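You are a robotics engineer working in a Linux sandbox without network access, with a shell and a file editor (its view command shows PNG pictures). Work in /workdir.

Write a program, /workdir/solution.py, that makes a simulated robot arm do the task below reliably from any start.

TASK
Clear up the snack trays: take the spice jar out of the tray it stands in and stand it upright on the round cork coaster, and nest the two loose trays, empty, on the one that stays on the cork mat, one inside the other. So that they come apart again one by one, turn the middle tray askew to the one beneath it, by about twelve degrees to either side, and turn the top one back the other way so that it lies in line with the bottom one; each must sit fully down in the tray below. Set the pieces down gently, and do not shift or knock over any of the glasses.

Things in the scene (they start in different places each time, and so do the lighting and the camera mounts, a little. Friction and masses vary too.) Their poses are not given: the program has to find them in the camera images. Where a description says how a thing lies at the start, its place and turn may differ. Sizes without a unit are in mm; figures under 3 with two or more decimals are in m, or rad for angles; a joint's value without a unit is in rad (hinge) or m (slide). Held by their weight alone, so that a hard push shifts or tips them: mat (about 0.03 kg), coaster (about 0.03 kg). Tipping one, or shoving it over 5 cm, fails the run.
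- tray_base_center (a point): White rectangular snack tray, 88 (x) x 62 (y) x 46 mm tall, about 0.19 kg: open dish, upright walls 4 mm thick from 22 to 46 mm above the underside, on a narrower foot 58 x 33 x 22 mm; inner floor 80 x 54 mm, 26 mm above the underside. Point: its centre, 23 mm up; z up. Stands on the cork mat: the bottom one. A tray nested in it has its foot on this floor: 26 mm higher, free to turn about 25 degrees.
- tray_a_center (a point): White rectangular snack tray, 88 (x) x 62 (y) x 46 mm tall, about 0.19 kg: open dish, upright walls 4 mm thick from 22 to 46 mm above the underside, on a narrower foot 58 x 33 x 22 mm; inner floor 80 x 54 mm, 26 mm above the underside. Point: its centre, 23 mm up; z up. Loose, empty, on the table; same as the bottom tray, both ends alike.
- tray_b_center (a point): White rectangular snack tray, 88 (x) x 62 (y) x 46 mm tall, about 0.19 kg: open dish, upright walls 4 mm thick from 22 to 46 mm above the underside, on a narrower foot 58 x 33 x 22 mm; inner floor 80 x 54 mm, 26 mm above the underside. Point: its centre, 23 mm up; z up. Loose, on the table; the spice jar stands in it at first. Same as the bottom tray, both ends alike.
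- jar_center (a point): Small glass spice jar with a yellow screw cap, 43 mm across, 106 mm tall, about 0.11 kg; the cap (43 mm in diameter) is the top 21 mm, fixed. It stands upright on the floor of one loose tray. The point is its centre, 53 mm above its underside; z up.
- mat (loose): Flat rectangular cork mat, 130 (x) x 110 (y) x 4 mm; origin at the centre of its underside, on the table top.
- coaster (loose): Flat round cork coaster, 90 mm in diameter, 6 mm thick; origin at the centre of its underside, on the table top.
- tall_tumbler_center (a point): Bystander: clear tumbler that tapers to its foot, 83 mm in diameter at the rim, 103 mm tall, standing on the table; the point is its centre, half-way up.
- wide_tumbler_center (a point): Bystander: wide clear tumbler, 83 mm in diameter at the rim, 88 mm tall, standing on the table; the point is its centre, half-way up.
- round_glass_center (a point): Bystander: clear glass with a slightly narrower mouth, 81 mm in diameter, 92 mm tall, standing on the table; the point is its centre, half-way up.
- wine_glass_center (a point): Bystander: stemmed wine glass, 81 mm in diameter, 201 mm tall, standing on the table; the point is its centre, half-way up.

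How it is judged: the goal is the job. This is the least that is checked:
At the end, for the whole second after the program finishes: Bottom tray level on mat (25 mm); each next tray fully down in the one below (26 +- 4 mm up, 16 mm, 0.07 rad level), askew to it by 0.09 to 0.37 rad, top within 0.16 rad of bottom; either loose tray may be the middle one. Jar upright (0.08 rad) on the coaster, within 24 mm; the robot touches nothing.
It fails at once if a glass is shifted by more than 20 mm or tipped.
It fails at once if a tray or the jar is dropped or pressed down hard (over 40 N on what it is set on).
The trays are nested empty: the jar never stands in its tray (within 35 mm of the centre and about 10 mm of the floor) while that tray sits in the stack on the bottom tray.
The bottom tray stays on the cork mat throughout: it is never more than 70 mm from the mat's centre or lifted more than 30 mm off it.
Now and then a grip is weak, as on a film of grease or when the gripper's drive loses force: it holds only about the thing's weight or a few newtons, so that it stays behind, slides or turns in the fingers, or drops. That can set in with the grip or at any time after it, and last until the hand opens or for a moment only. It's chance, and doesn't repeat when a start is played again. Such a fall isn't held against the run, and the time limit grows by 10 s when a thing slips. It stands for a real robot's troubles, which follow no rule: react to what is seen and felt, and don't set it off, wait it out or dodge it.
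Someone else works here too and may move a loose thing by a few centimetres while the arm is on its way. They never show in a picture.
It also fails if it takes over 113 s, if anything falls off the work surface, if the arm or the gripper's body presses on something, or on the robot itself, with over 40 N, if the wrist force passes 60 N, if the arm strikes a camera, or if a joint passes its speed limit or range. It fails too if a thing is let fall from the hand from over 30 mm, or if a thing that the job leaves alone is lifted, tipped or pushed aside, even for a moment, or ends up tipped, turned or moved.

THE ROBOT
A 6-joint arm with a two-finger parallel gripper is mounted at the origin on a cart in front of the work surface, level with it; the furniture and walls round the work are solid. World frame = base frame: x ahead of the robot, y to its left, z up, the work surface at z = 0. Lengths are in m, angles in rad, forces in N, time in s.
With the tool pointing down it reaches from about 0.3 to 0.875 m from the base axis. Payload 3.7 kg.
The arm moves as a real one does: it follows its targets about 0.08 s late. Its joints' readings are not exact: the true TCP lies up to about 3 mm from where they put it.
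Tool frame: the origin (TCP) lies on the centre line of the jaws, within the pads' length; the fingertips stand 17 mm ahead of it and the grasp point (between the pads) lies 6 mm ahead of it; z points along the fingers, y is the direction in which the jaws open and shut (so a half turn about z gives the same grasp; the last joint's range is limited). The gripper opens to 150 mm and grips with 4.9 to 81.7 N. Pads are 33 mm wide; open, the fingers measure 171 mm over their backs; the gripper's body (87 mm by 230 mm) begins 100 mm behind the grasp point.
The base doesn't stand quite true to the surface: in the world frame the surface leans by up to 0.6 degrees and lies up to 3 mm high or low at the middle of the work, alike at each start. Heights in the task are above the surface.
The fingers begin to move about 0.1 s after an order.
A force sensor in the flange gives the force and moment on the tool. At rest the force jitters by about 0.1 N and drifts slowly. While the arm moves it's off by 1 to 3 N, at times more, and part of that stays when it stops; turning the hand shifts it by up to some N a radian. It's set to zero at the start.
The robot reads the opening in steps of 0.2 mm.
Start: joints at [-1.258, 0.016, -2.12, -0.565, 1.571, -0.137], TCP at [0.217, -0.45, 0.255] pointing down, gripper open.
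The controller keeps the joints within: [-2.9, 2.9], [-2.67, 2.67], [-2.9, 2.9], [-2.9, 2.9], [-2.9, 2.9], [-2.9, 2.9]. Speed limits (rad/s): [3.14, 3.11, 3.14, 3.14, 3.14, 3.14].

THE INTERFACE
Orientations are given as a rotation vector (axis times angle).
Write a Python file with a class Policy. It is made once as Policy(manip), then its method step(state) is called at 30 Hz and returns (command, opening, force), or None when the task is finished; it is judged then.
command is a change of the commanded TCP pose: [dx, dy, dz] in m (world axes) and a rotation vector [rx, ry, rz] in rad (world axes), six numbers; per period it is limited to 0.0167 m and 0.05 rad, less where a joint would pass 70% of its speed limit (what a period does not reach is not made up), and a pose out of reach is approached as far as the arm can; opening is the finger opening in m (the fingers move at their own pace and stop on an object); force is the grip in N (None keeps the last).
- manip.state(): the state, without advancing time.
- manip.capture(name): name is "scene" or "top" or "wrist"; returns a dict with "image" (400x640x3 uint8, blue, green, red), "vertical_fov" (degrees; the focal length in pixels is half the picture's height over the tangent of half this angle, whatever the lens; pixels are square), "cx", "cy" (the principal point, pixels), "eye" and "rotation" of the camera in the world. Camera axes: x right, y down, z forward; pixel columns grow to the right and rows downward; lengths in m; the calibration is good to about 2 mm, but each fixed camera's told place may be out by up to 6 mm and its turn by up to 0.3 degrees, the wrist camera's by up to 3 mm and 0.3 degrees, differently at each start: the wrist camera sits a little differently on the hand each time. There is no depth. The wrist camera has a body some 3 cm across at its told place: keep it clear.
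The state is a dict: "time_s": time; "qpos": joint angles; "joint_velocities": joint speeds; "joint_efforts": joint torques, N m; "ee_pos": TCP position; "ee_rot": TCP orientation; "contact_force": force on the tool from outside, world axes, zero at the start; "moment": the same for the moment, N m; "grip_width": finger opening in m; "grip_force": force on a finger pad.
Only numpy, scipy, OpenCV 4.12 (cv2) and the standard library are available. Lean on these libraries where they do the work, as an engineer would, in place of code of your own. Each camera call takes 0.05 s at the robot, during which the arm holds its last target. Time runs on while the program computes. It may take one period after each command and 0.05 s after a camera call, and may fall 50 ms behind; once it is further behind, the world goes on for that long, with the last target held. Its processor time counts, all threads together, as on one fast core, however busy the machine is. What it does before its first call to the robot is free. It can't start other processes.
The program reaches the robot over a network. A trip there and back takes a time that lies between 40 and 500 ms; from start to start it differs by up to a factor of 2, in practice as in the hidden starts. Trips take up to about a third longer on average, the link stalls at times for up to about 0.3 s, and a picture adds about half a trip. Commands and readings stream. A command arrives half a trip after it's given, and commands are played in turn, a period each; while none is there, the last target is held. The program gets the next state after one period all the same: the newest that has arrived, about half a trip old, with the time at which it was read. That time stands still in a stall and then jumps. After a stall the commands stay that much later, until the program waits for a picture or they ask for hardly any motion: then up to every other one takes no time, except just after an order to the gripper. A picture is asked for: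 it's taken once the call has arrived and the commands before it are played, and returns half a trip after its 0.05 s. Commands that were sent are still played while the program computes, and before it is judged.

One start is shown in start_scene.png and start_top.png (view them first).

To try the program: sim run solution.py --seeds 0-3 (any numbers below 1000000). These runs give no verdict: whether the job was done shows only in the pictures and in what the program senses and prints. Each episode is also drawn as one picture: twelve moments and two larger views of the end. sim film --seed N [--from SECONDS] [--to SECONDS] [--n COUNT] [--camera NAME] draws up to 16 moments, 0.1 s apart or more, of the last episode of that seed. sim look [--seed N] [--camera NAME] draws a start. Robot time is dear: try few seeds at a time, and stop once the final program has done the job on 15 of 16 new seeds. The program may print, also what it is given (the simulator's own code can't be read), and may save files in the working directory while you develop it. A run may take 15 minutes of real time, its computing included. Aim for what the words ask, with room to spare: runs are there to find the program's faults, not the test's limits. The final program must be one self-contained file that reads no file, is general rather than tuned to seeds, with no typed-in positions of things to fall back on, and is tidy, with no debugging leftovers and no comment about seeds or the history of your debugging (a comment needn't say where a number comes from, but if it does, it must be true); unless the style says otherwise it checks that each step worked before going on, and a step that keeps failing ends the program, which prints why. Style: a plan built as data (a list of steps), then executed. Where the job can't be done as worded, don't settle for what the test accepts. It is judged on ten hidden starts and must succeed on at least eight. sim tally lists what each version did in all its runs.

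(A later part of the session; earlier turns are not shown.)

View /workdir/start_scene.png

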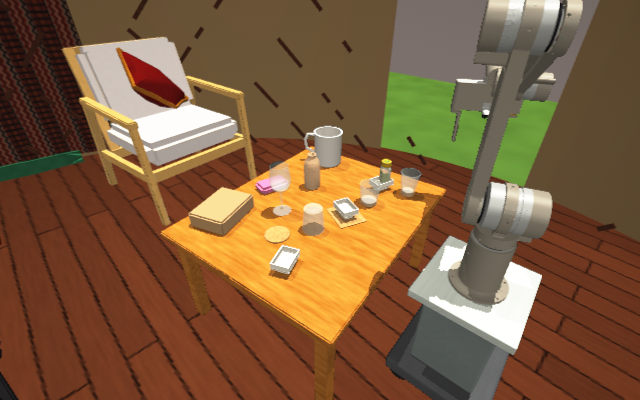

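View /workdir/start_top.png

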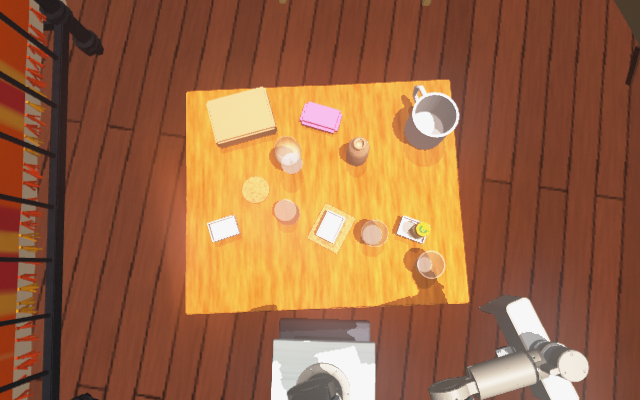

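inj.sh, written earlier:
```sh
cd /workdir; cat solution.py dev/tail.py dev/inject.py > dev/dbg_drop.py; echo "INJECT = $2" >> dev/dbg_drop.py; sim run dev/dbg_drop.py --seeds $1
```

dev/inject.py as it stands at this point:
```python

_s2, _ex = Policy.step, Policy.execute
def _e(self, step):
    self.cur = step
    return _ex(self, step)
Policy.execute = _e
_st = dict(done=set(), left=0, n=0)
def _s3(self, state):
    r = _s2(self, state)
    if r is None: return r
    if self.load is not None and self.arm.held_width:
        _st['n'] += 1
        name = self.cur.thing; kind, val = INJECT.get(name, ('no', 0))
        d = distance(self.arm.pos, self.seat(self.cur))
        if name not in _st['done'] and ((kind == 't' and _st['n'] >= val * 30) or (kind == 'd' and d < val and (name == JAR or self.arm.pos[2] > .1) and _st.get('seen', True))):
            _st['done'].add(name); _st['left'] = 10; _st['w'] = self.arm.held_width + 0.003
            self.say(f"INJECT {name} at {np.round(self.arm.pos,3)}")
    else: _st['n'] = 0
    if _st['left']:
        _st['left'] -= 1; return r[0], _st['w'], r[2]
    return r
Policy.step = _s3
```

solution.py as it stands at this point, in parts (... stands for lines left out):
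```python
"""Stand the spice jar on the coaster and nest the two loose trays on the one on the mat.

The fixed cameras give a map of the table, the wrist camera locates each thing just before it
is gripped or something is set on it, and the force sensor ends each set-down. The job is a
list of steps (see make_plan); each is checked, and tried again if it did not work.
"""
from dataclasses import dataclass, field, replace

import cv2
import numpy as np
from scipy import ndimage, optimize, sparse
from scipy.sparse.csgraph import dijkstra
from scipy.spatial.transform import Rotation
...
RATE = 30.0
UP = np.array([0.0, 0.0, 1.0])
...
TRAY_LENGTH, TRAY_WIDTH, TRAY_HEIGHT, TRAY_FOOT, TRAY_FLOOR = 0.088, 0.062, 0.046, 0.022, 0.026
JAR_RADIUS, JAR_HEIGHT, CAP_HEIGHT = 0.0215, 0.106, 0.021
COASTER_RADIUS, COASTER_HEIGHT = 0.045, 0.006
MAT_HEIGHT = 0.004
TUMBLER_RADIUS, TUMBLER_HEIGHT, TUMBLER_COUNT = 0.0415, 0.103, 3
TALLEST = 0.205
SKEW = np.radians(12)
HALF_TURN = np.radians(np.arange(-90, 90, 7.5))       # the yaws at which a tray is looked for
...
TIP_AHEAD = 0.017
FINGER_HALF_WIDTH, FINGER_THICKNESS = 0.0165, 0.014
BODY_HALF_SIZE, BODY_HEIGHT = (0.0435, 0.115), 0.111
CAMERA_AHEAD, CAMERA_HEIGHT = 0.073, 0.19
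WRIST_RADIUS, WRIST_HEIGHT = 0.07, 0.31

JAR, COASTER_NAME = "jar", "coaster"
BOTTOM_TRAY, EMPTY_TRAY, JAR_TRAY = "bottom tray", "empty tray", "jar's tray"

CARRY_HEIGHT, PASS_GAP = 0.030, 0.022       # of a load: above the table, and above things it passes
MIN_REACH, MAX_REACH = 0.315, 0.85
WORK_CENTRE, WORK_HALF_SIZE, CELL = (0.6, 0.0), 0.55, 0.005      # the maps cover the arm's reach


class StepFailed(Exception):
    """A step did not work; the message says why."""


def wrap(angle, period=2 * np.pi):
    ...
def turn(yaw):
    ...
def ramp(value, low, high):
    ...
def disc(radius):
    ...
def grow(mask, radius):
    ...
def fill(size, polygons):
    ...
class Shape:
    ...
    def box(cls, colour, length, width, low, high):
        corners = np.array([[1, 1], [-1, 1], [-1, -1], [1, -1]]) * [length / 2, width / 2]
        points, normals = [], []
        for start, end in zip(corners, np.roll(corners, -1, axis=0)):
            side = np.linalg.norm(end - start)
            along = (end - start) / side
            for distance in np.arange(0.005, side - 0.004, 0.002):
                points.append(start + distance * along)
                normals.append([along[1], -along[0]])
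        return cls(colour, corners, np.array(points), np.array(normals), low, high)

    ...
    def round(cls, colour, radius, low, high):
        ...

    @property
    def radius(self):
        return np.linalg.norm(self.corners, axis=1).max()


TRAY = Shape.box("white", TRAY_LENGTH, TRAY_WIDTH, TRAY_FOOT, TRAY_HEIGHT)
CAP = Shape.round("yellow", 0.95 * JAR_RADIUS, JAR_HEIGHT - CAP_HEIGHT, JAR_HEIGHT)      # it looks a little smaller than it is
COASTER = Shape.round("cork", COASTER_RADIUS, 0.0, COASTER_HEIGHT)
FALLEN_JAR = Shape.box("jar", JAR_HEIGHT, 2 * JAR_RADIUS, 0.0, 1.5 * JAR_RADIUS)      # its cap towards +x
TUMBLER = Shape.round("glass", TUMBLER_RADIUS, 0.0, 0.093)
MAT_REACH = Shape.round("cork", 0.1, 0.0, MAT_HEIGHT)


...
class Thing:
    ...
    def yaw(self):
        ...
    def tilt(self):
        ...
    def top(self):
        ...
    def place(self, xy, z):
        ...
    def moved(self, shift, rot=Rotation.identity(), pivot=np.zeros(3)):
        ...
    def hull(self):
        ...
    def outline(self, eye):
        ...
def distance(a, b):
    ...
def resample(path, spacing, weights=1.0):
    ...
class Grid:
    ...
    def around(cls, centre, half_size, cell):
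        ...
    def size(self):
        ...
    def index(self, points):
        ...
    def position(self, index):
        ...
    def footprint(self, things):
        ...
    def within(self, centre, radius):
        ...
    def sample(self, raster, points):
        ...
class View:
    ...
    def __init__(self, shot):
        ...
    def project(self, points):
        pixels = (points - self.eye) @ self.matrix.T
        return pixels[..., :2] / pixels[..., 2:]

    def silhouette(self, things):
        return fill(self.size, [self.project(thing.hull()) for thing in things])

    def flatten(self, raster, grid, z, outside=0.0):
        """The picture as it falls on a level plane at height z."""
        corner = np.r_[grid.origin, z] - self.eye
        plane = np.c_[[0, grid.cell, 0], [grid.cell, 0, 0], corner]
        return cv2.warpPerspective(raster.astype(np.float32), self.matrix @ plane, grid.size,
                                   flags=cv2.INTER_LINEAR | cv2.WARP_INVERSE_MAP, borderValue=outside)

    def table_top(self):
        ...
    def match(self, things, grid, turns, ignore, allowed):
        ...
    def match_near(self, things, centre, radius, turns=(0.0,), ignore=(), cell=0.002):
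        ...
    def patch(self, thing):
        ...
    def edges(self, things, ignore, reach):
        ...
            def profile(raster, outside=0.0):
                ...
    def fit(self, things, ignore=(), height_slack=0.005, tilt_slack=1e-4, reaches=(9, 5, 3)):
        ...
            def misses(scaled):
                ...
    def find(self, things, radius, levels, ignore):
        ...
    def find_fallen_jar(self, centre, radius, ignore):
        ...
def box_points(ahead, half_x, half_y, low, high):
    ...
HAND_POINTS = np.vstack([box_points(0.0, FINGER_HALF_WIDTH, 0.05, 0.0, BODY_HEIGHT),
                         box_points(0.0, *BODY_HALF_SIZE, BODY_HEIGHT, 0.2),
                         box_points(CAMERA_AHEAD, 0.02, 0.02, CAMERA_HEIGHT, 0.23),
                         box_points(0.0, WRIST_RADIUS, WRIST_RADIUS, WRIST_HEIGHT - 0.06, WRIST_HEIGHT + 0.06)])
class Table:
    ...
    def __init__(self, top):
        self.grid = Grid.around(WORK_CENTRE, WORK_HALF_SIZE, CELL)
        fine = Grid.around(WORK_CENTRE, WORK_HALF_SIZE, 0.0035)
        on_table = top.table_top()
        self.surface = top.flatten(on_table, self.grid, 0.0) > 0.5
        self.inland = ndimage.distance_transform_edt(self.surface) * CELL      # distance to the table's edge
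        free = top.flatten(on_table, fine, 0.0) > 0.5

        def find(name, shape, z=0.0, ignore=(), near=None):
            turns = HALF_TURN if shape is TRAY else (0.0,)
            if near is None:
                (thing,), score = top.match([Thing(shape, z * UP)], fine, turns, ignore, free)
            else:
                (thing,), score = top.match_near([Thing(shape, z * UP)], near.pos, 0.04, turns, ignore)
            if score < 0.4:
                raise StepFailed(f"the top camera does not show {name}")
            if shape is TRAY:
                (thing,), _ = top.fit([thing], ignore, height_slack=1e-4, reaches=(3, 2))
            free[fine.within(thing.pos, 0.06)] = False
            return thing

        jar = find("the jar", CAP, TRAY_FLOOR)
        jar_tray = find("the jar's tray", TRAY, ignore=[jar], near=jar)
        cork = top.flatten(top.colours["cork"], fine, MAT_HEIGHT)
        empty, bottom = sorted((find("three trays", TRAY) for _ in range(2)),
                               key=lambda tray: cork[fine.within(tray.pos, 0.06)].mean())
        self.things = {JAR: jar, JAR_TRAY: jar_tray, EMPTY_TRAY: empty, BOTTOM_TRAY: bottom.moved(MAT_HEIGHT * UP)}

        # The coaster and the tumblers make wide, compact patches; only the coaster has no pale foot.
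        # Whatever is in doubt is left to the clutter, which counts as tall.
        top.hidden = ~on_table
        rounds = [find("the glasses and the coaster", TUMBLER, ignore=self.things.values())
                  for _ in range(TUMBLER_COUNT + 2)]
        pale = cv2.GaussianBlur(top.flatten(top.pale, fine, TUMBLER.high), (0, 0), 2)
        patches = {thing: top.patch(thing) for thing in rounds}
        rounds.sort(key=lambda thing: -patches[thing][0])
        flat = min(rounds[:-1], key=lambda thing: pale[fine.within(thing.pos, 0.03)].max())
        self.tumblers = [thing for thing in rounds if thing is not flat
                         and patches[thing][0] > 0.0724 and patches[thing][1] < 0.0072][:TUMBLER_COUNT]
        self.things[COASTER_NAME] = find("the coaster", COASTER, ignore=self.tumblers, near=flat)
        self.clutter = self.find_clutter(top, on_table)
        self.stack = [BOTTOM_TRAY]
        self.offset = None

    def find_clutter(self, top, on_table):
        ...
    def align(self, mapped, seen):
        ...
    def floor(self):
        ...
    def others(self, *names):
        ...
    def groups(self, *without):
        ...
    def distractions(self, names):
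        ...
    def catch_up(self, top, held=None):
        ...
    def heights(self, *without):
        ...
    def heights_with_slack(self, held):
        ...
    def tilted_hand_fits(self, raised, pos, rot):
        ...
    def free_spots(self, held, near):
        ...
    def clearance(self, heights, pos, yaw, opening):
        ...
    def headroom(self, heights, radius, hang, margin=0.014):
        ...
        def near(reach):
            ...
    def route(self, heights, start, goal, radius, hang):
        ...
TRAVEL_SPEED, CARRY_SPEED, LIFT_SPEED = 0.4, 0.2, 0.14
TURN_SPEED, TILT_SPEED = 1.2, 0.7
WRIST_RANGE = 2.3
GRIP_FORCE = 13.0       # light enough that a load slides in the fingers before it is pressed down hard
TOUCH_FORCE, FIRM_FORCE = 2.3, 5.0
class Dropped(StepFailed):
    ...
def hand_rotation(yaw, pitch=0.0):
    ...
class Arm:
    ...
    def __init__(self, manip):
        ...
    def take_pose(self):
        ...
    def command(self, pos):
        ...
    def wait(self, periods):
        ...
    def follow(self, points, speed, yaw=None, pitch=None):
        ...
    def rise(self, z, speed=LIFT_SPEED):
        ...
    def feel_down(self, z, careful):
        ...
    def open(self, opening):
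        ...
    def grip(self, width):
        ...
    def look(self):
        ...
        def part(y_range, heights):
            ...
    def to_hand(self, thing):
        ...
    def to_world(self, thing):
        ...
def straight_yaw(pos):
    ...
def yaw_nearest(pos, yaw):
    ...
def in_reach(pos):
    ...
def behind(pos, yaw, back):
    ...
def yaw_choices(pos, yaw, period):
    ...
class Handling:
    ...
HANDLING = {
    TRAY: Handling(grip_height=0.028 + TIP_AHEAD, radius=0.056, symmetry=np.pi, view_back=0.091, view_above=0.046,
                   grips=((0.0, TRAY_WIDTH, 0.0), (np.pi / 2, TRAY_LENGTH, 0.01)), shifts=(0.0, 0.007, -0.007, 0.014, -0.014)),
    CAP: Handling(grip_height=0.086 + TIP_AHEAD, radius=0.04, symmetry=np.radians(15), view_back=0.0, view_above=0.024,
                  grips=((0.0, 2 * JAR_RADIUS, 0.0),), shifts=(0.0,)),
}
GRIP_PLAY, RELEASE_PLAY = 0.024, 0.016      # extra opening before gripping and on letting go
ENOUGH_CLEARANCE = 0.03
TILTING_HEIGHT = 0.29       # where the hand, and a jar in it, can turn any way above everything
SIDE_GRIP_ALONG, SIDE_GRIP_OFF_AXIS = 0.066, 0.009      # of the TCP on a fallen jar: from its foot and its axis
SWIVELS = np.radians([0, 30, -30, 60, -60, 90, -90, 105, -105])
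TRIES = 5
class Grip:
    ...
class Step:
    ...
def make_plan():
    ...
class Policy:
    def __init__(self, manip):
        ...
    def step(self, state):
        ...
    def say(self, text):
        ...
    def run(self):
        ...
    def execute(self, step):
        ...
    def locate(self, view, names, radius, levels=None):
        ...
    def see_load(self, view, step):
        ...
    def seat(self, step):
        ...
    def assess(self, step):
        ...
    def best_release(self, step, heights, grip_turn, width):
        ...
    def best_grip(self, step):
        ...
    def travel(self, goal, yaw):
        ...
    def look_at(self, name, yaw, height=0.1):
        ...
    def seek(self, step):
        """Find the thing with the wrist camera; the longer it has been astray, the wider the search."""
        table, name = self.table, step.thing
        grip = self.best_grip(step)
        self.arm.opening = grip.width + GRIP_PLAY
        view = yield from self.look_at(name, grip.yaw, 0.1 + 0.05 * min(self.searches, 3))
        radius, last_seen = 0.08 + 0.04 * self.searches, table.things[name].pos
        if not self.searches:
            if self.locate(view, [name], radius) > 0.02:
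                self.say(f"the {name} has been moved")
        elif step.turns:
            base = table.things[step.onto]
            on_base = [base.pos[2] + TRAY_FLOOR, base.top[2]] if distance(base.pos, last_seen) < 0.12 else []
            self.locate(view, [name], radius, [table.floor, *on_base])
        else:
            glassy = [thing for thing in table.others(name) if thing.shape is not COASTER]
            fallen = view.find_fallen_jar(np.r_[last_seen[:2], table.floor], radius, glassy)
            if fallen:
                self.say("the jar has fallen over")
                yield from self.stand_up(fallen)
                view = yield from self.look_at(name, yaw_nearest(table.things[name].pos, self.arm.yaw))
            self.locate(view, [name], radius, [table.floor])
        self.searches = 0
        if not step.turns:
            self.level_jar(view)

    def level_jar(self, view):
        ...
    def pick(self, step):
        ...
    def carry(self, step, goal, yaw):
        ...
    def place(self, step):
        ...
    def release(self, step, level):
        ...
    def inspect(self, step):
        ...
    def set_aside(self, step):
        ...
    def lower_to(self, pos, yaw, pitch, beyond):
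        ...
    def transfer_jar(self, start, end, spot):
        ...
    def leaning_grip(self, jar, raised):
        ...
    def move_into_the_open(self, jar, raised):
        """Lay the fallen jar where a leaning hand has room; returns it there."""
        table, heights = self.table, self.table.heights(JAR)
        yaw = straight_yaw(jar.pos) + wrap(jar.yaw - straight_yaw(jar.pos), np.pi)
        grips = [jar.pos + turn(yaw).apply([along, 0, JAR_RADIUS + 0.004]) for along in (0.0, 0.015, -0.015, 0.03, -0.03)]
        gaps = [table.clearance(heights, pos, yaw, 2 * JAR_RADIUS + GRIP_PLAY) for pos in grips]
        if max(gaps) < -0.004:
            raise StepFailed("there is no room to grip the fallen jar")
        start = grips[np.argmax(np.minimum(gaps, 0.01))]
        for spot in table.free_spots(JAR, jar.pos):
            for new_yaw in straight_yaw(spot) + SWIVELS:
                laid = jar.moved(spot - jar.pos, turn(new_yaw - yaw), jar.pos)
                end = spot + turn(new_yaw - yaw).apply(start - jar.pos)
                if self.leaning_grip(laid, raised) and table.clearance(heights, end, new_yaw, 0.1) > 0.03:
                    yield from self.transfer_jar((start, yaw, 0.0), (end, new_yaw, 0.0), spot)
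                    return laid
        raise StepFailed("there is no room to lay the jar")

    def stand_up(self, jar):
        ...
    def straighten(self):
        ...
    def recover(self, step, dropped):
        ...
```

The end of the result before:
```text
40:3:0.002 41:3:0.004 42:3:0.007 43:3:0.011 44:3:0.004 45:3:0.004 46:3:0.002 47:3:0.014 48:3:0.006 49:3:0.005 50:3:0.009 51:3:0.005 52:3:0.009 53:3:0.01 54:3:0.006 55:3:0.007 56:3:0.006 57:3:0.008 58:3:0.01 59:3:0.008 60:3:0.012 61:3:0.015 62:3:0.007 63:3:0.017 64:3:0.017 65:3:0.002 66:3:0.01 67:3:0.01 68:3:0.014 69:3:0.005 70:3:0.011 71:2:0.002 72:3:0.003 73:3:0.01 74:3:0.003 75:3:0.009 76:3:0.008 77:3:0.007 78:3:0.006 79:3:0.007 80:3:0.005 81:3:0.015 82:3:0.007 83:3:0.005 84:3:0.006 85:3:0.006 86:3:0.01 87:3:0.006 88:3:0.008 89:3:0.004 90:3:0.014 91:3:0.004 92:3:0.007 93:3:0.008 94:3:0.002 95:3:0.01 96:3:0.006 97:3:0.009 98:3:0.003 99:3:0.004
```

```bash
cd /workdir; python3 -c "
import cv2,numpy as np
cv2.imwrite('m.png',cv2.resize(np.vstack([np.hstack([cv2.imread('m0.png'),cv2.imread('m1.png')[:,:720]]),np.hstack([cv2.imread('m2.png'),cv2.imread('m1.png')[:,720:1440]])]),None,fx=.8,fy=.8,interpolation=cv2.INTER_AREA))"
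```

View /workdir/m.png

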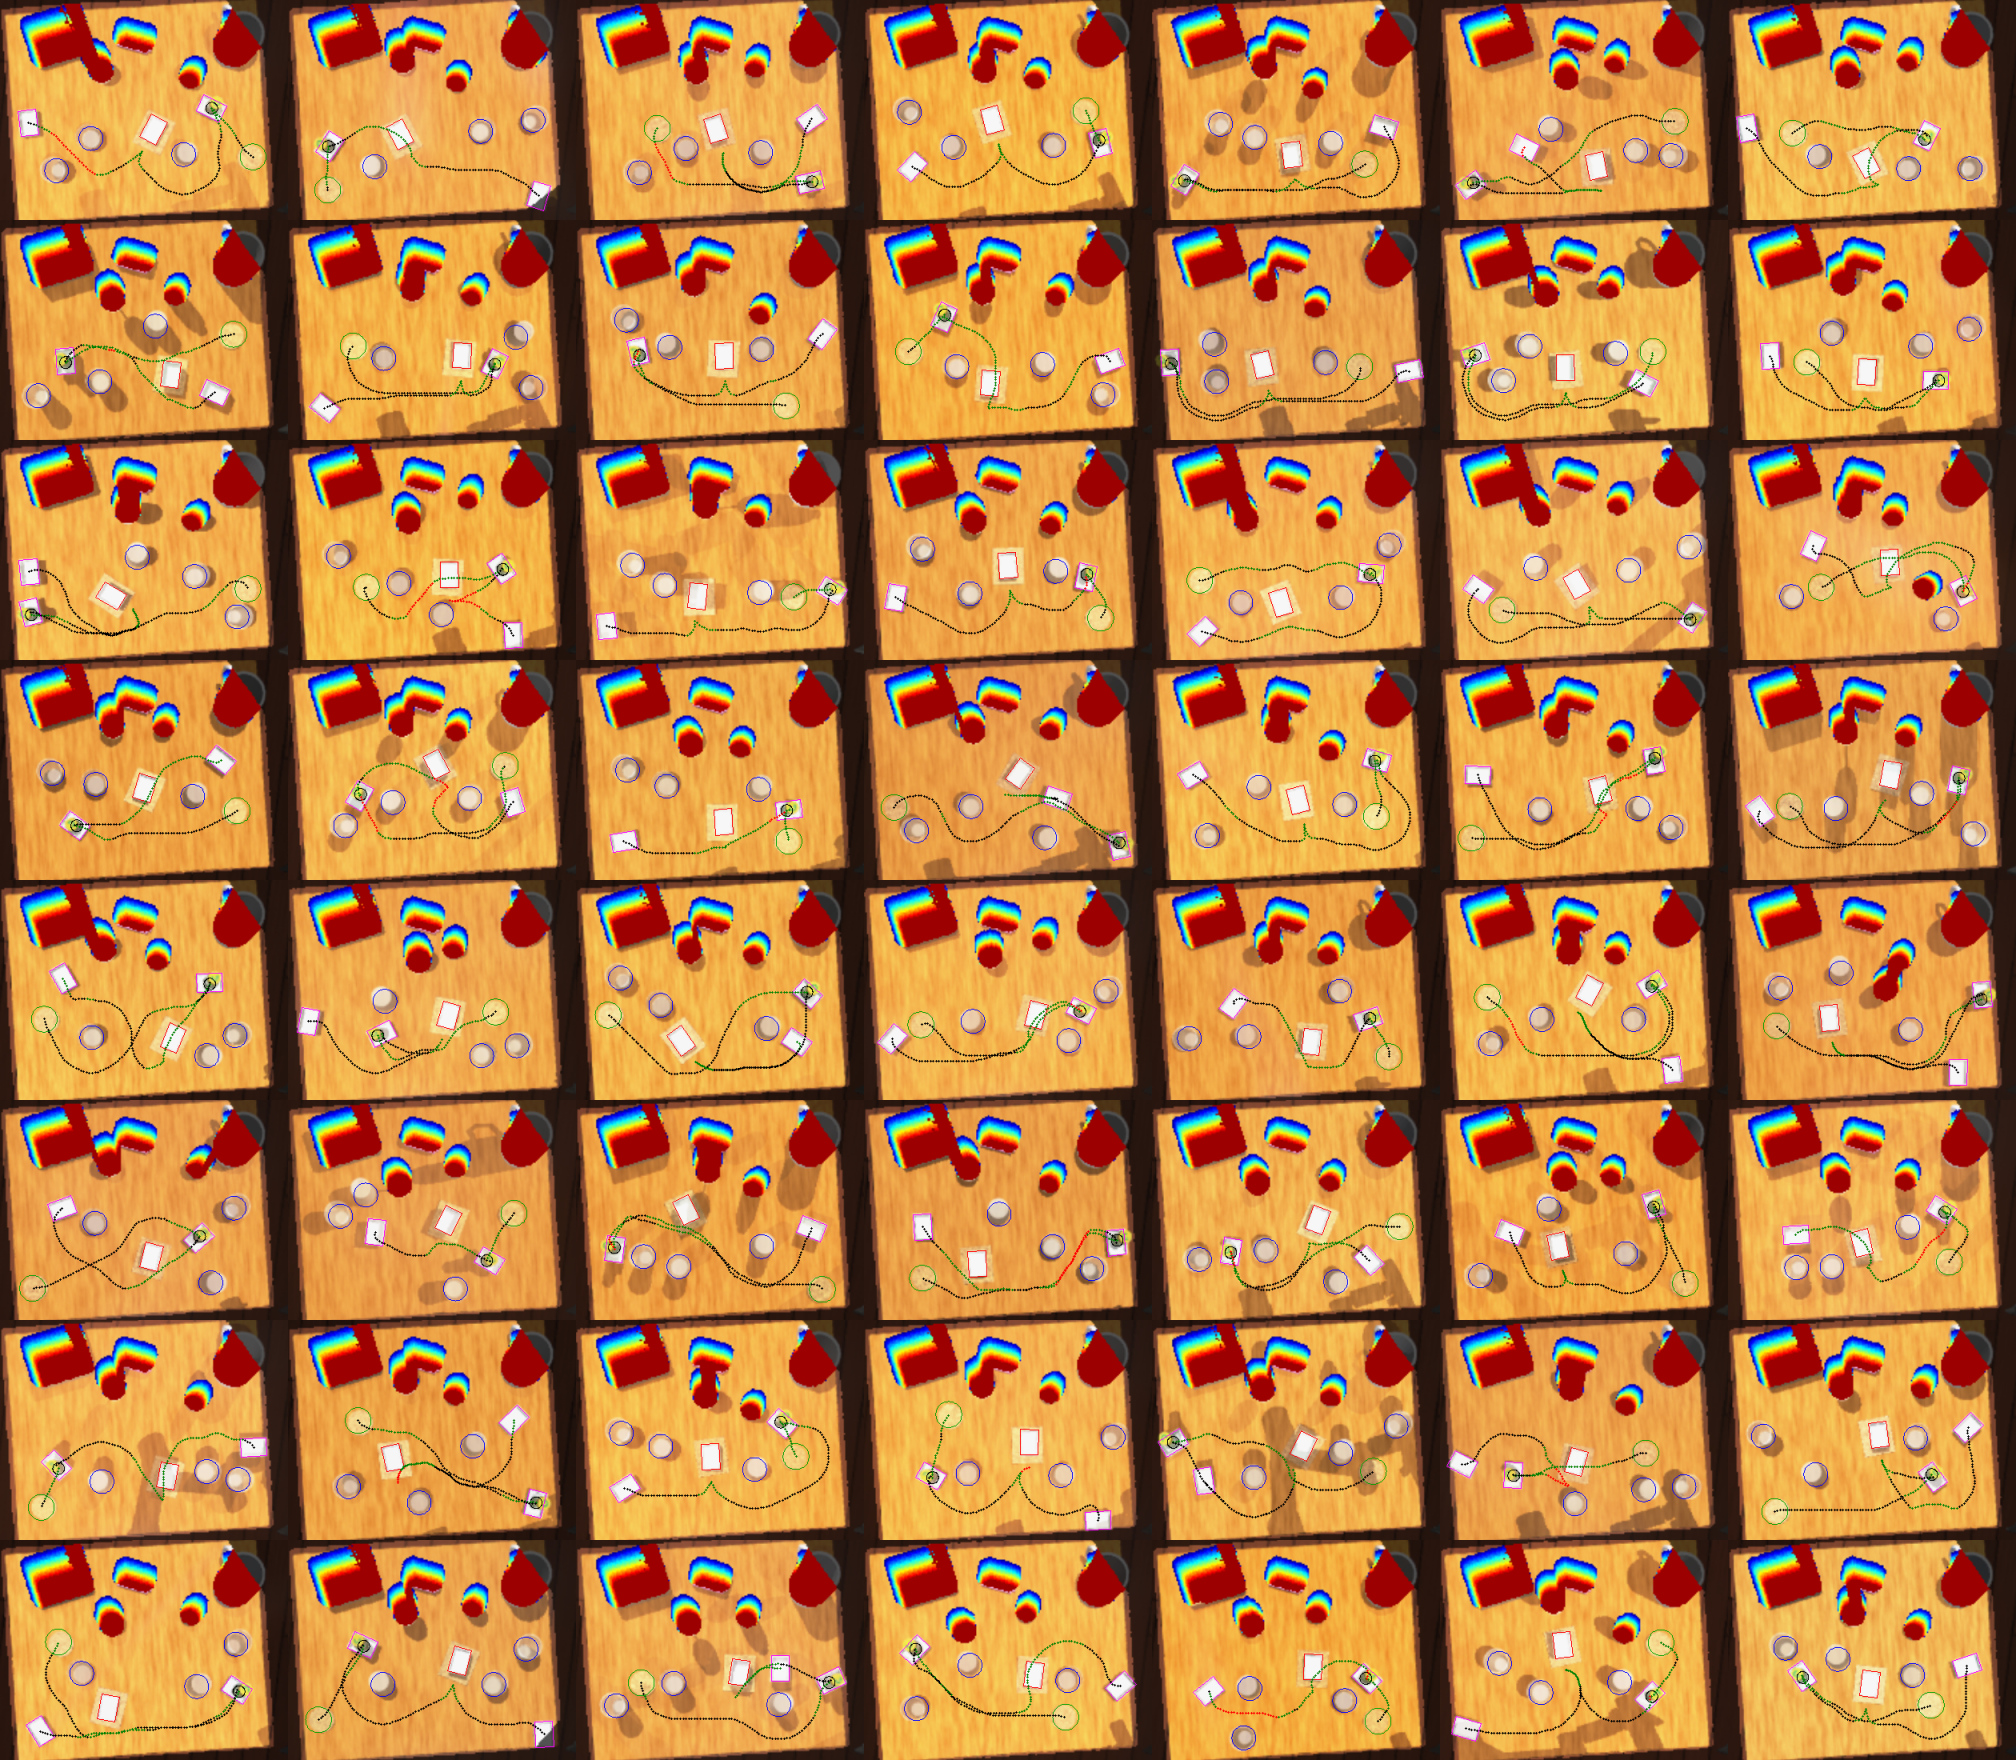

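```bash
cd /workdir; python3 - <<'E'
s=open('solution.py').read()
def rep(a,b):
    global s
    assert s.count(a)==1,(s.count(a),a)
    s=s.replace(a,b)
rep("free = top.flatten(on_table, fine, 0.0) > 0.5","free = grow(top.flatten(on_table, fine, 0.0) > 0.5, 0.03 / fine.cell)      # a tray may hide a corner")
rep("            self.locate(view, [name], radius, [table.floor])\n","            self.locate(view, [name], radius, [table.floor + TRAY_FLOOR / 2])      # on the table or in its tray\n")
rep("The fixed cameras give a map","The top camera gives a map")
rep('''CAP = Shape.round("yellow", 0.95 * JAR_RADIUS, JAR_HEIGHT - CAP_HEIGHT, JAR_HEIGHT)      # it looks a little smaller than it is''','''# An upright jar is known by its cap, which in pictures is a little narrower than its nominal size.
CAP = Shape.round("yellow", 0.95 * JAR_RADIUS, JAR_HEIGHT - CAP_HEIGHT, JAR_HEIGHT)''')
rep('''            for distance in np.arange(0.005, side - 0.004, 0.002):
                points.append(start + distance * along)''','''            for offset in np.arange(0.005, side - 0.004, 0.002):
                points.append(start + offset * along)''')
rep("# the maps cover the arm's reach","# the area that is mapped, and how finely")
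rep("def flatten(self, raster, grid, z, outside=0.0):","def flatten(self, raster, grid, z):")
rep("cv2.WARP_INVERSE_MAP, borderValue=outside)","cv2.WARP_INVERSE_MAP)")
rep('''        grips = [jar.pos + turn(yaw).apply([along, 0, JAR_RADIUS + 0.004]) for along in (0.0, 0.015, -0.015, 0.03, -0.03)]''','''        grips = [jar.pos + turn(yaw).apply([along, 0, JAR_RADIUS + 0.004])
                 for along in (0.0, 0.015, -0.015, 0.03, -0.03)]''')
rep("glassy = [thing","upright = [thing"); rep("radius, glassy)","radius, upright)")
open('solution.py','w').write(s)
E
awk 'length>120{print NR": "length}' solution.py; wc -l solution.py; sed -n 334,720p solution.py
sed -i "s/_st\['left'\] = 10/_st['left'] = 10 if val > .2 or kind == 'd' else 36/" dev/inject.py; bash dev/inj.sh 104 "{JAR:('t',0.05),JAR_TRAY:('t',0.05)}"
```

```text
788: 127
1210 solution.py
    def fit(self, things, ignore=(), height_slack=0.005, tilt_slack=1e-4, reaches=(9, 5, 3)):
        """Move a group of things rigidly onto the edges in the picture.

        Returns them, and the share of their visible outline that then lies on an edge.
        """
        slack = np.array([0.05, 0.05, height_slack, tilt_slack, tilt_slack,
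                          0.5 if things[-1].shape is TRAY else 1e-4])
        pivot, start, change = things[-1].top, things, np.zeros(6)
        support = 0.0
        for reach in reaches:
            points, normals, pixels = self.edges(things, ignore, reach)
            good = np.isfinite(pixels[:, 0])
            if good.sum() < 15:
                return things, 0.0
            step = change * slack
            local = Rotation.from_rotvec(step[3:]).inv().apply(points[good] - pivot - step[:3])

            def misses(scaled):
                step = scaled * slack
                moved = pivot + step[:3] + Rotation.from_rotvec(step[3:]).apply(local)
                return np.r_[np.sum((self.project(moved) - pixels[good]) * normals[good], axis=1), scaled]

            result = optimize.least_squares(misses, change, loss="cauchy", f_scale=0.15 * reach + 0.3,
                                            x_scale="jac", ftol=1e-3, max_nfev=12)
            change = result.x
            step = change * slack
            things = [t.moved(step[:3], Rotation.from_rotvec(step[3:]), pivot) for t in start]
            support = np.sum(np.abs(result.fun[:-6]) < 1.5) / len(points)
        return things, support

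    def find(self, things, radius, levels, ignore):
        """Match a group within the radius, at each level its top thing may stand on, then fit the best."""
        lead = things[-1]
        turns = HALF_TURN if lead.shape is TRAY else (0.0,)
        matches = [self.match_near([t.moved((z - lead.pos[2]) * UP) for t in things], lead.pos, radius, turns, ignore)
                   for z in levels]
        found, score = max(matches, key=lambda match: match[1])
        return self.fit(found, ignore, 1e-4 if lead.shape is CAP else 0.005) if score > 0.1 else (things, 0.0)

    def find_fallen_jar(self, centre, radius, ignore):
        """The jar lying on its side on the level of `centre`, or None."""
        turns = np.radians(np.arange(0, 180, 4))
        (jar,), score = self.match_near([Thing(FALLEN_JAR, centre)], centre, radius, turns, ignore, 0.003)
        grid = Grid.around(jar.pos, 0.06, 0.002)
        yellow = self.flatten(self.colours["yellow"], grid, jar.top[2])
        ends = jar.place(np.array([[1, 0], [-1, 0]]) * (JAR_HEIGHT - CAP_HEIGHT) / 2, 0.0)
        ahead, astern = (yellow[grid.within(end, 0.01)].mean() for end in ends)
        if score < 0.6 or abs(ahead - astern) < 0.4:
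            return None
        return jar if ahead > astern else replace(jar, rot=turn(np.pi) * jar.rot)


# ---------------------------------------------------------------- the map of the table

def box_points(ahead, half_x, half_y, low, high):
    """Points that fill a box on the hand, in the tool frame."""
    spans = ((ahead - half_x, ahead + half_x), (-half_y, half_y), (TIP_AHEAD - high, TIP_AHEAD - low))
    axes = [np.linspace(a, b, int((b - a) / 0.025) + 2) for a, b in spans]
    return np.stack(np.meshgrid(*axes), axis=-1).reshape(-1, 3)


HAND_POINTS = np.vstack([box_points(0.0, FINGER_HALF_WIDTH, 0.05, 0.0, BODY_HEIGHT),
                         box_points(0.0, *BODY_HALF_SIZE, BODY_HEIGHT, 0.2),
                         box_points(CAMERA_AHEAD, 0.02, 0.02, CAMERA_HEIGHT, 0.23),
                         box_points(0.0, WRIST_RADIUS, WRIST_RADIUS, WRIST_HEIGHT - 0.06, WRIST_HEIGHT + 0.06)])


class Table:
    """Where everything is: the named things, the tumblers, and the heights of all else."""

    def __init__(self, top):
        self.grid = Grid.around(WORK_CENTRE, WORK_HALF_SIZE, CELL)
        fine = Grid.around(WORK_CENTRE, WORK_HALF_SIZE, 0.0035)
        on_table = top.table_top()
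        self.surface = top.flatten(on_table, self.grid, 0.0) > 0.5
        self.inland = ndimage.distance_transform_edt(self.surface) * CELL      # distance to the table's edge
        free = grow(top.flatten(on_table, fine, 0.0) > 0.5, 0.03 / fine.cell)      # a tray may hide a corner

        def find(name, shape, z=0.0, ignore=(), near=None):
            turns = HALF_TURN if shape is TRAY else (0.0,)
            if near is None:
                (thing,), score = top.match([Thing(shape, z * UP)], fine, turns, ignore, free)
            else:
                (thing,), score = top.match_near([Thing(shape, z * UP)], near.pos, 0.04, turns, ignore)
            if score < 0.4:
                raise StepFailed(f"the top camera does not show {name}")
            if shape is TRAY:
                (thing,), _ = top.fit([thing], ignore, height_slack=1e-4, reaches=(3, 2))
            free[fine.within(thing.pos, 0.06)] = False
            return thing

        jar = find("the jar", CAP, TRAY_FLOOR)
        jar_tray = find("the jar's tray", TRAY, ignore=[jar], near=jar)
        cork = top.flatten(top.colours["cork"], fine, MAT_HEIGHT)
        empty, bottom = sorted((find("three trays", TRAY) for _ in range(2)),
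                               key=lambda tray: cork[fine.within(tray.pos, 0.06)].mean())
        self.things = {JAR: jar, JAR_TRAY: jar_tray, EMPTY_TRAY: empty, BOTTOM_TRAY: bottom.moved(MAT_HEIGHT * UP)}

        # The coaster and the tumblers make wide, compact patches; only the coaster has no pale foot.
        # Whatever is in doubt is left to the clutter, which counts as tall.
        top.hidden = ~on_table
        rounds = [find("the glasses and the coaster", TUMBLER, ignore=self.things.values())
                  for _ in range(TUMBLER_COUNT + 2)]
        pale = cv2.GaussianBlur(top.flatten(top.pale, fine, TUMBLER.high), (0, 0), 2)
        patches = {thing: top.patch(thing) for thing in rounds}
        rounds.sort(key=lambda thing: -patches[thing][0])
        flat = min(rounds[:-1], key=lambda thing: pale[fine.within(thing.pos, 0.03)].max())
        self.tumblers = [thing for thing in rounds if thing is not flat
                         and patches[thing][0] > 0.0724 and patches[thing][1] < 0.0072][:TUMBLER_COUNT]
        self.things[COASTER_NAME] = find("the coaster", COASTER, ignore=self.tumblers, near=flat)
        self.clutter = self.find_clutter(top, on_table)
        self.stack = [BOTTOM_TRAY]
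        self.offset = None

    def find_clutter(self, top, on_table):
        """Heights of the unnamed things, taken as the tallest columns that their outlines hide."""
        known = top.silhouette([*self.things.values(), *self.tumblers])
        mat = top.silhouette([Thing(MAT_REACH, self.things[BOTTOM_TRAY].pos)])
        unknown = (top.pale > np.where(mat, 0.55, 0.2)) & on_table & ~grow(known, 3)
        unknown = grow(ndimage.binary_opening(unknown, disc(3)), 2)
        heights = np.zeros(self.grid.size, np.float32)
        standing = self.surface.copy()
        for z in np.arange(0.0, TALLEST, 0.01):
            standing &= top.flatten(unknown | ~on_table, self.grid, z) > 0.5
            heights[standing] = z + 0.005
        return heights

    def align(self, mapped, seen):
        """Take out the top camera's calibration error, from the first thing found where it was mapped."""
        if self.offset is not None or distance(mapped.pos, seen.pos) > 0.016:
            return
        self.offset = np.r_[(seen.pos - mapped.pos)[:2], 0]
        self.grid = replace(self.grid, origin=self.grid.origin + self.offset[:2])
        self.tumblers = [tumbler.moved(self.offset) for tumbler in self.tumblers]

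    @property
    def floor(self):
        return self.things[BOTTOM_TRAY].pos[2] - MAT_HEIGHT

    def others(self, *names):
        return [thing for name, thing in self.things.items() if name not in names] + self.tumblers

    def groups(self, *without):
        """Names of the things that move as one: the stack, and each other thing by itself."""
        return [self.stack] + [[name] for name in self.things if name not in (*self.stack, *without)]

    def distractions(self, names):
        """The things that could hide a group, or be mistaken for it."""
        lead = self.things[names[-1]]
        return [t for t in self.others(*names) if t.shape is lead.shape or t.top[2] > lead.top[2]]

    def catch_up(self, top, held=None):
        """Note things that have been moved, as far as the arm leaves them in view of the top camera."""
        labels, _ = ndimage.label(top.pale > 0.5)
        areas = np.bincount(labels.ravel())
        top.hidden = grow((areas[labels] > 3000) & (labels > 0), 3)
        offset = np.zeros(3) if self.offset is None else self.offset
        top.eye = top.eye + offset
        for names in self.groups(held):
            things = [self.things[name] for name in names]
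            lead = things[-1]
            if top.hidden[top.silhouette(things)].mean() > 0.1:
                continue
            turns = HALF_TURN if lead.shape is TRAY else (0.0,)
            found, score = top.match_near(things, lead.pos, 0.07, turns, self.distractions(names), 0.003)
            if score > 0.7 and distance(found[-1].pos, lead.pos) > 0.016:
                self.things.update(zip(names, found))

    def heights(self, *without):
        """Height of whatever stands on each cell of the grid."""
        heights = self.clutter.copy()
        for thing in self.others(*without):
            height = TUMBLER_HEIGHT if thing.shape is TUMBLER else thing.top[2]
            cells = self.grid.footprint([thing])
            heights[cells] = np.maximum(heights[cells], height)
        return heights

    def heights_with_slack(self, held):
        """The same, but with the trays widened by as much as someone might move them meanwhile."""
        heights = self.heights(held)
        for name, thing in self.things.items():
            if thing.shape is TRAY and name != held and distance(thing.pos, self.things[held].pos) > 0.04:
                cells = grow(self.grid.footprint([thing]), 0.03 / CELL)
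                heights[cells] = np.maximum(heights[cells], thing.top[2])
        return heights

    def tilted_hand_fits(self, raised, pos, rot):
        """Whether hand and wrist stay above the heights, and lean sideways or away from the base.

        Leaning towards the base would fold the forearm down onto the cart.
        """
        points = pos + rot.apply(HAND_POINTS)
        wrist = pos + rot.apply([0, 0, TIP_AHEAD - WRIST_HEIGHT])
        return (max(np.linalg.norm(pos[:2]), 0.42) < np.linalg.norm(wrist[:2]) < MAX_REACH
                and np.all(points[:, 2] > self.grid.sample(raised, points)))

    def free_spots(self, held, near):
        """Places on the bare table with room round them, the nearest first."""
        heights = self.heights(held)
        bare = (self.headroom(heights, 0.0, 0.0) <= CARRY_HEIGHT) & (heights == 0)
        bare &= ~self.grid.within(self.things[BOTTOM_TRAY].pos, 0.085)
        room = np.minimum(ndimage.distance_transform_edt(bare) * CELL, self.inland)[::4, ::4]
        spots = self.grid.position(4 * np.argwhere(room > min(0.06, 0.8 * room.max())))
        spots = spots[np.linalg.norm(spots, axis=1) > MIN_REACH]
        spots = spots[np.linalg.norm(spots - near[:2], axis=1).argsort()]
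        return np.c_[spots, np.full(len(spots), self.floor)]

    def clearance(self, heights, pos, yaw, opening):
        """Sideways gap between the hand, with its TCP at pos, and the nearest thing it could hit."""
        cells = np.argwhere(heights > 0)
        height = heights[heights > 0] - (pos[2] - TIP_AHEAD)
        local = (self.grid.position(cells) - pos[:2]) @ turn(yaw).as_matrix()[:2, :2]
        parts = [(0.0, (FINGER_HALF_WIDTH, opening / 2 + FINGER_THICKNESS), 0.0),
                 (0.0, BODY_HALF_SIZE, BODY_HEIGHT),
                 (CAMERA_AHEAD, (0.02, 0.02), CAMERA_HEIGHT)]
        gap = np.inf
        for ahead, half_size, underside in parts:
            beyond = np.abs(local[height > underside - 0.01] - [ahead, 0]) - half_size
            gaps = np.linalg.norm(np.maximum(beyond, 0), axis=1) + np.minimum(beyond.max(axis=1), 0)
            gap = min(gap, gaps.min(initial=np.inf))
        return gap

    def headroom(self, heights, radius, hang, margin=0.014):
        """Lowest safe TCP height over each cell, for a load of this radius that hangs this far below it."""
        def near(reach):
            return cv2.dilate(heights, disc((reach + margin) / CELL))

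        load = np.maximum(near(radius) + PASS_GAP, CARRY_HEIGHT) + hang
        body = near(np.hypot(*BODY_HALF_SIZE)) + PASS_GAP + TIP_AHEAD - BODY_HEIGHT
        return np.maximum(load, body)

    def route(self, heights, start, goal, radius, hang):
        """A path that keeps the load low, going round things rather than over them where it can."""
        reach = np.linalg.norm(self.grid.position(np.moveaxis(np.indices(self.grid.size), 0, -1)), axis=-1)
        cost = 1 + 8 * ramp(self.inland, 0.09, 0.02) + 30 * ramp(reach, MIN_REACH + 0.02, MIN_REACH)
        for margin in (0.014, 0.035):
            cost += 50 * (self.headroom(heights, radius, hang, margin) - hang - CARRY_HEIGHT)
        cost = cost[::2, ::2]
        nodes = np.arange(cost.size).reshape(cost.shape)
        links = []
        for step in ((0, 1), (1, 0), (1, 1), (1, -1), (1, 2), (2, 1), (1, -2), (2, -1)):
            a, b = nodes[2:-2, 2:-2].ravel(), np.roll(nodes, step, (0, 1))[2:-2, 2:-2].ravel()
            links.append((np.hypot(*step) * (cost.flat[a] + cost.flat[b]), a, b))
        weight, a, b = map(np.concatenate, zip(*links))
        first, node = (nodes[tuple(np.round(self.grid.index(p) / 2).astype(int))] for p in (goal, start))
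        _, parent = dijkstra(sparse.csr_matrix((weight, (a, b)), shape=(cost.size,) * 2), False, first, True)
        path = [start[:2]]
        while parent[node] not in (first, -9999):
            node = parent[node]
            path.append(self.grid.position(2 * np.array(np.unravel_index(node, cost.shape))))
        path = resample(np.array(path + [goal[:2]]), CELL)
        path[1:-1] = ndimage.gaussian_filter1d(path, 3, axis=0, mode="nearest")[1:-1]
        path = resample(path, CELL)

        needed = self.grid.sample(self.headroom(heights, radius, hang), path)
        needed[-1] = max(needed[-1], goal[2])
        needed = ndimage.maximum_filter1d(needed, 5)
        apart = np.abs(np.subtract.outer(np.arange(len(path)), np.arange(len(path)))) * CELL
        return np.c_[path, (needed - apart).max(axis=1)]


# ---------------------------------------------------------------- the arm

TRAVEL_SPEED, CARRY_SPEED, LIFT_SPEED = 0.4, 0.2, 0.14
TURN_SPEED, TILT_SPEED = 1.2, 0.7
WRIST_RANGE = 2.3
GRIP_FORCE = 13.0       # light enough that a load slides in the fingers before it is pressed down hard
TOUCH_FORCE, FIRM_FORCE = 2.3, 5.0


class Dropped(StepFailed):
    """The load has left the fingers."""


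def hand_rotation(yaw, pitch=0.0):
    """The hand pointing down, then leaning towards its camera's side by the pitch."""
    return Rotation.from_euler("ZYX", [yaw, pitch, np.pi])


class Arm:
    """Motion primitives. Each is a generator that yields one command per period."""

    def __init__(self, manip):
        self.manip = manip
        self.state = manip.state()
        self.opening = self.state["grip_width"]
        self.held_width = None
        self.body_row = 0
        self.last_held_at = None
        self.yaw = self.pitch = 0.0
        self.take_pose()

    def take_pose(self):
        """Count further moves from where the arm now rests."""
        self.pos = np.array(self.state["ee_pos"])
        self.rot = Rotation.from_rotvec(self.state["ee_rot"])
        ahead = self.rot.apply([1, 0, 0])
        self.yaw += wrap(np.arctan2(ahead[1], ahead[0]) - self.yaw)

    def command(self, pos):
        if self.held_width is not None:
            if self.state["grip_width"] < self.held_width - 0.006:
                raise Dropped("it slipped out of the fingers")
            if self.state["grip_force"] > 0.2:
                self.last_held_at = self.state["ee_pos"]
        rot = hand_rotation(self.yaw, self.pitch)
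        change = np.r_[pos - self.pos, (rot * self.rot.inv()).as_rotvec()]
        self.pos, self.rot = np.array(pos), rot
        yield change

    def wait(self, periods):
        for _ in range(periods):
            yield from self.command(self.pos)

    def follow(self, points, speed, yaw=None, pitch=None):
        """Pass smoothly through the points, turning evenly to the yaw and pitch."""
        path = np.vstack([self.pos, points])
        along = np.r_[0, np.cumsum(np.linalg.norm(np.diff(path, axis=0), axis=1) + 1e-9)]
        angles = [np.interp(along, along[[0, -1]], [now, now if goal is None else goal])
                  for now, goal in ((self.yaw, yaw), (self.pitch, pitch))]
        speeds = np.array([speed, speed, speed, TURN_SPEED, TILT_SPEED])
        poses = np.pad(resample(np.column_stack([path, *angles]), 1 / RATE, 1 / speeds), ((5, 5), (0, 0)), "edge")
        window = np.hanning(13)[1:-1]
        for pose in ndimage.convolve1d(poses, window / window.sum(), axis=0, mode="nearest")[1:]:
            self.yaw, self.pitch = pose[3:]
            yield from self.command(pose[:3])

    def rise(self, z, speed=LIFT_SPEED):
        if z > self.pos[2] + 0.001:
            yield from self.follow([np.r_[self.pos[:2], z]], speed)

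    def feel_down(self, z, careful):
        """Go down to z, slowly within the `careful` range of heights; returns whether something was felt.

        The target never leads the last reading by much, which bounds the push however late that is.
        """
        readings, felt = [], 0
        for _ in range(4):
            yield from self.wait(1)
            readings.append(self.state["contact_force"][2])
        deadline = self.state["time_s"] + 12
        while self.state["ee_pos"][2] > z + 0.001:
            if self.state["time_s"] > deadline:
                raise StepFailed("the arm does not go down")
            height, push = self.state["ee_pos"][2], self.state["contact_force"][2] - np.median(readings[-30:])
            felt = felt + 1 if push > TOUCH_FORCE else 0
            if felt >= 8 or (felt >= 2 and push > FIRM_FORCE):
                yield from self.command(np.r_[self.pos[:2], max(self.pos[2], height - 0.0005)])
                return True
            if felt:
                yield from self.wait(1)
                continue
            readings.append(self.state["contact_force"][2])
            lead = 0.0035 if careful[0] < self.pos[2] < careful[1] else 0.008
            target = max(z, self.pos[2] - lead / 8, height - lead)
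            yield from self.command(np.r_[self.pos[:2], min(target, self.pos[2])])
        return False

    def open(self, opening):
        self.held_width, self.opening = None, opening
        for _ in range(75):
            if abs(self.state["grip_width"] - opening) < 0.003:
                return
            yield from self.wait(1)
        raise StepFailed("the fingers do not open")

    def grip(self, width):
        """Shut the fingers on something of about this width."""
        start, self.opening = self.state["grip_width"], 0.0
        widths = {}
        for _ in range(75):
            yield from self.wait(1)
            widths[self.state["time_s"]] = self.state["grip_width"]
            recent = list(widths.values())[-5:]
            if len(recent) == 5 and recent[0] < start - 0.002 and np.ptp(recent) < 0.0005:
                break
        if abs(self.state["grip_width"] - width) > 0.005:
            raise StepFailed(f"the fingers closed to {1000 * self.state['grip_width']:.0f} mm")
        self.held_width, self.last_held_at = self.state["grip_width"], self.pos

    def look(self):
        """A wrist picture taken at rest, with the hand masked out."""
        yield from self.wait(5)
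        view = View(self.manip.capture("wrist"))
        self.state = self.manip.state()
        self.take_pose()

seed 104: ran (77.79 s, 2.47 s of it while the program computed)
  peaks (forces smoothed over 0.04 s; joint_speed as a share of its limit): {'wrist_N': 16.51, 'joint_speed': 0.33}
  printed:
      9.1 s  INJECT jar at [ 0.534 -0.351  0.133]
     10.8 s  jar onto coaster failed: it slipped out of the fingers
     26.1 s  jar onto coaster: 1.8 mm off centre, -1.5 mm in height
     44.6 s  empty tray onto bottom tray: 0.6 mm off centre, -1.2 mm in height, +12.4 degrees to the bottom tray
     53.3 s  INJECT jar's tray at [ 0.535 -0.348  0.044]
     55.0 s  jar's tray onto empty tray failed: it slipped out of the fingers
     75.9 s  jar's tray onto empty tray: 1.1 mm off centre, +0.7 mm in height, +0.1 degrees to the bottom tray
     75.9 s  done
    data/log_19497190.pkl
seed 104 drawn, picture: /workdir/pics/film_24_104.png
1 run
```

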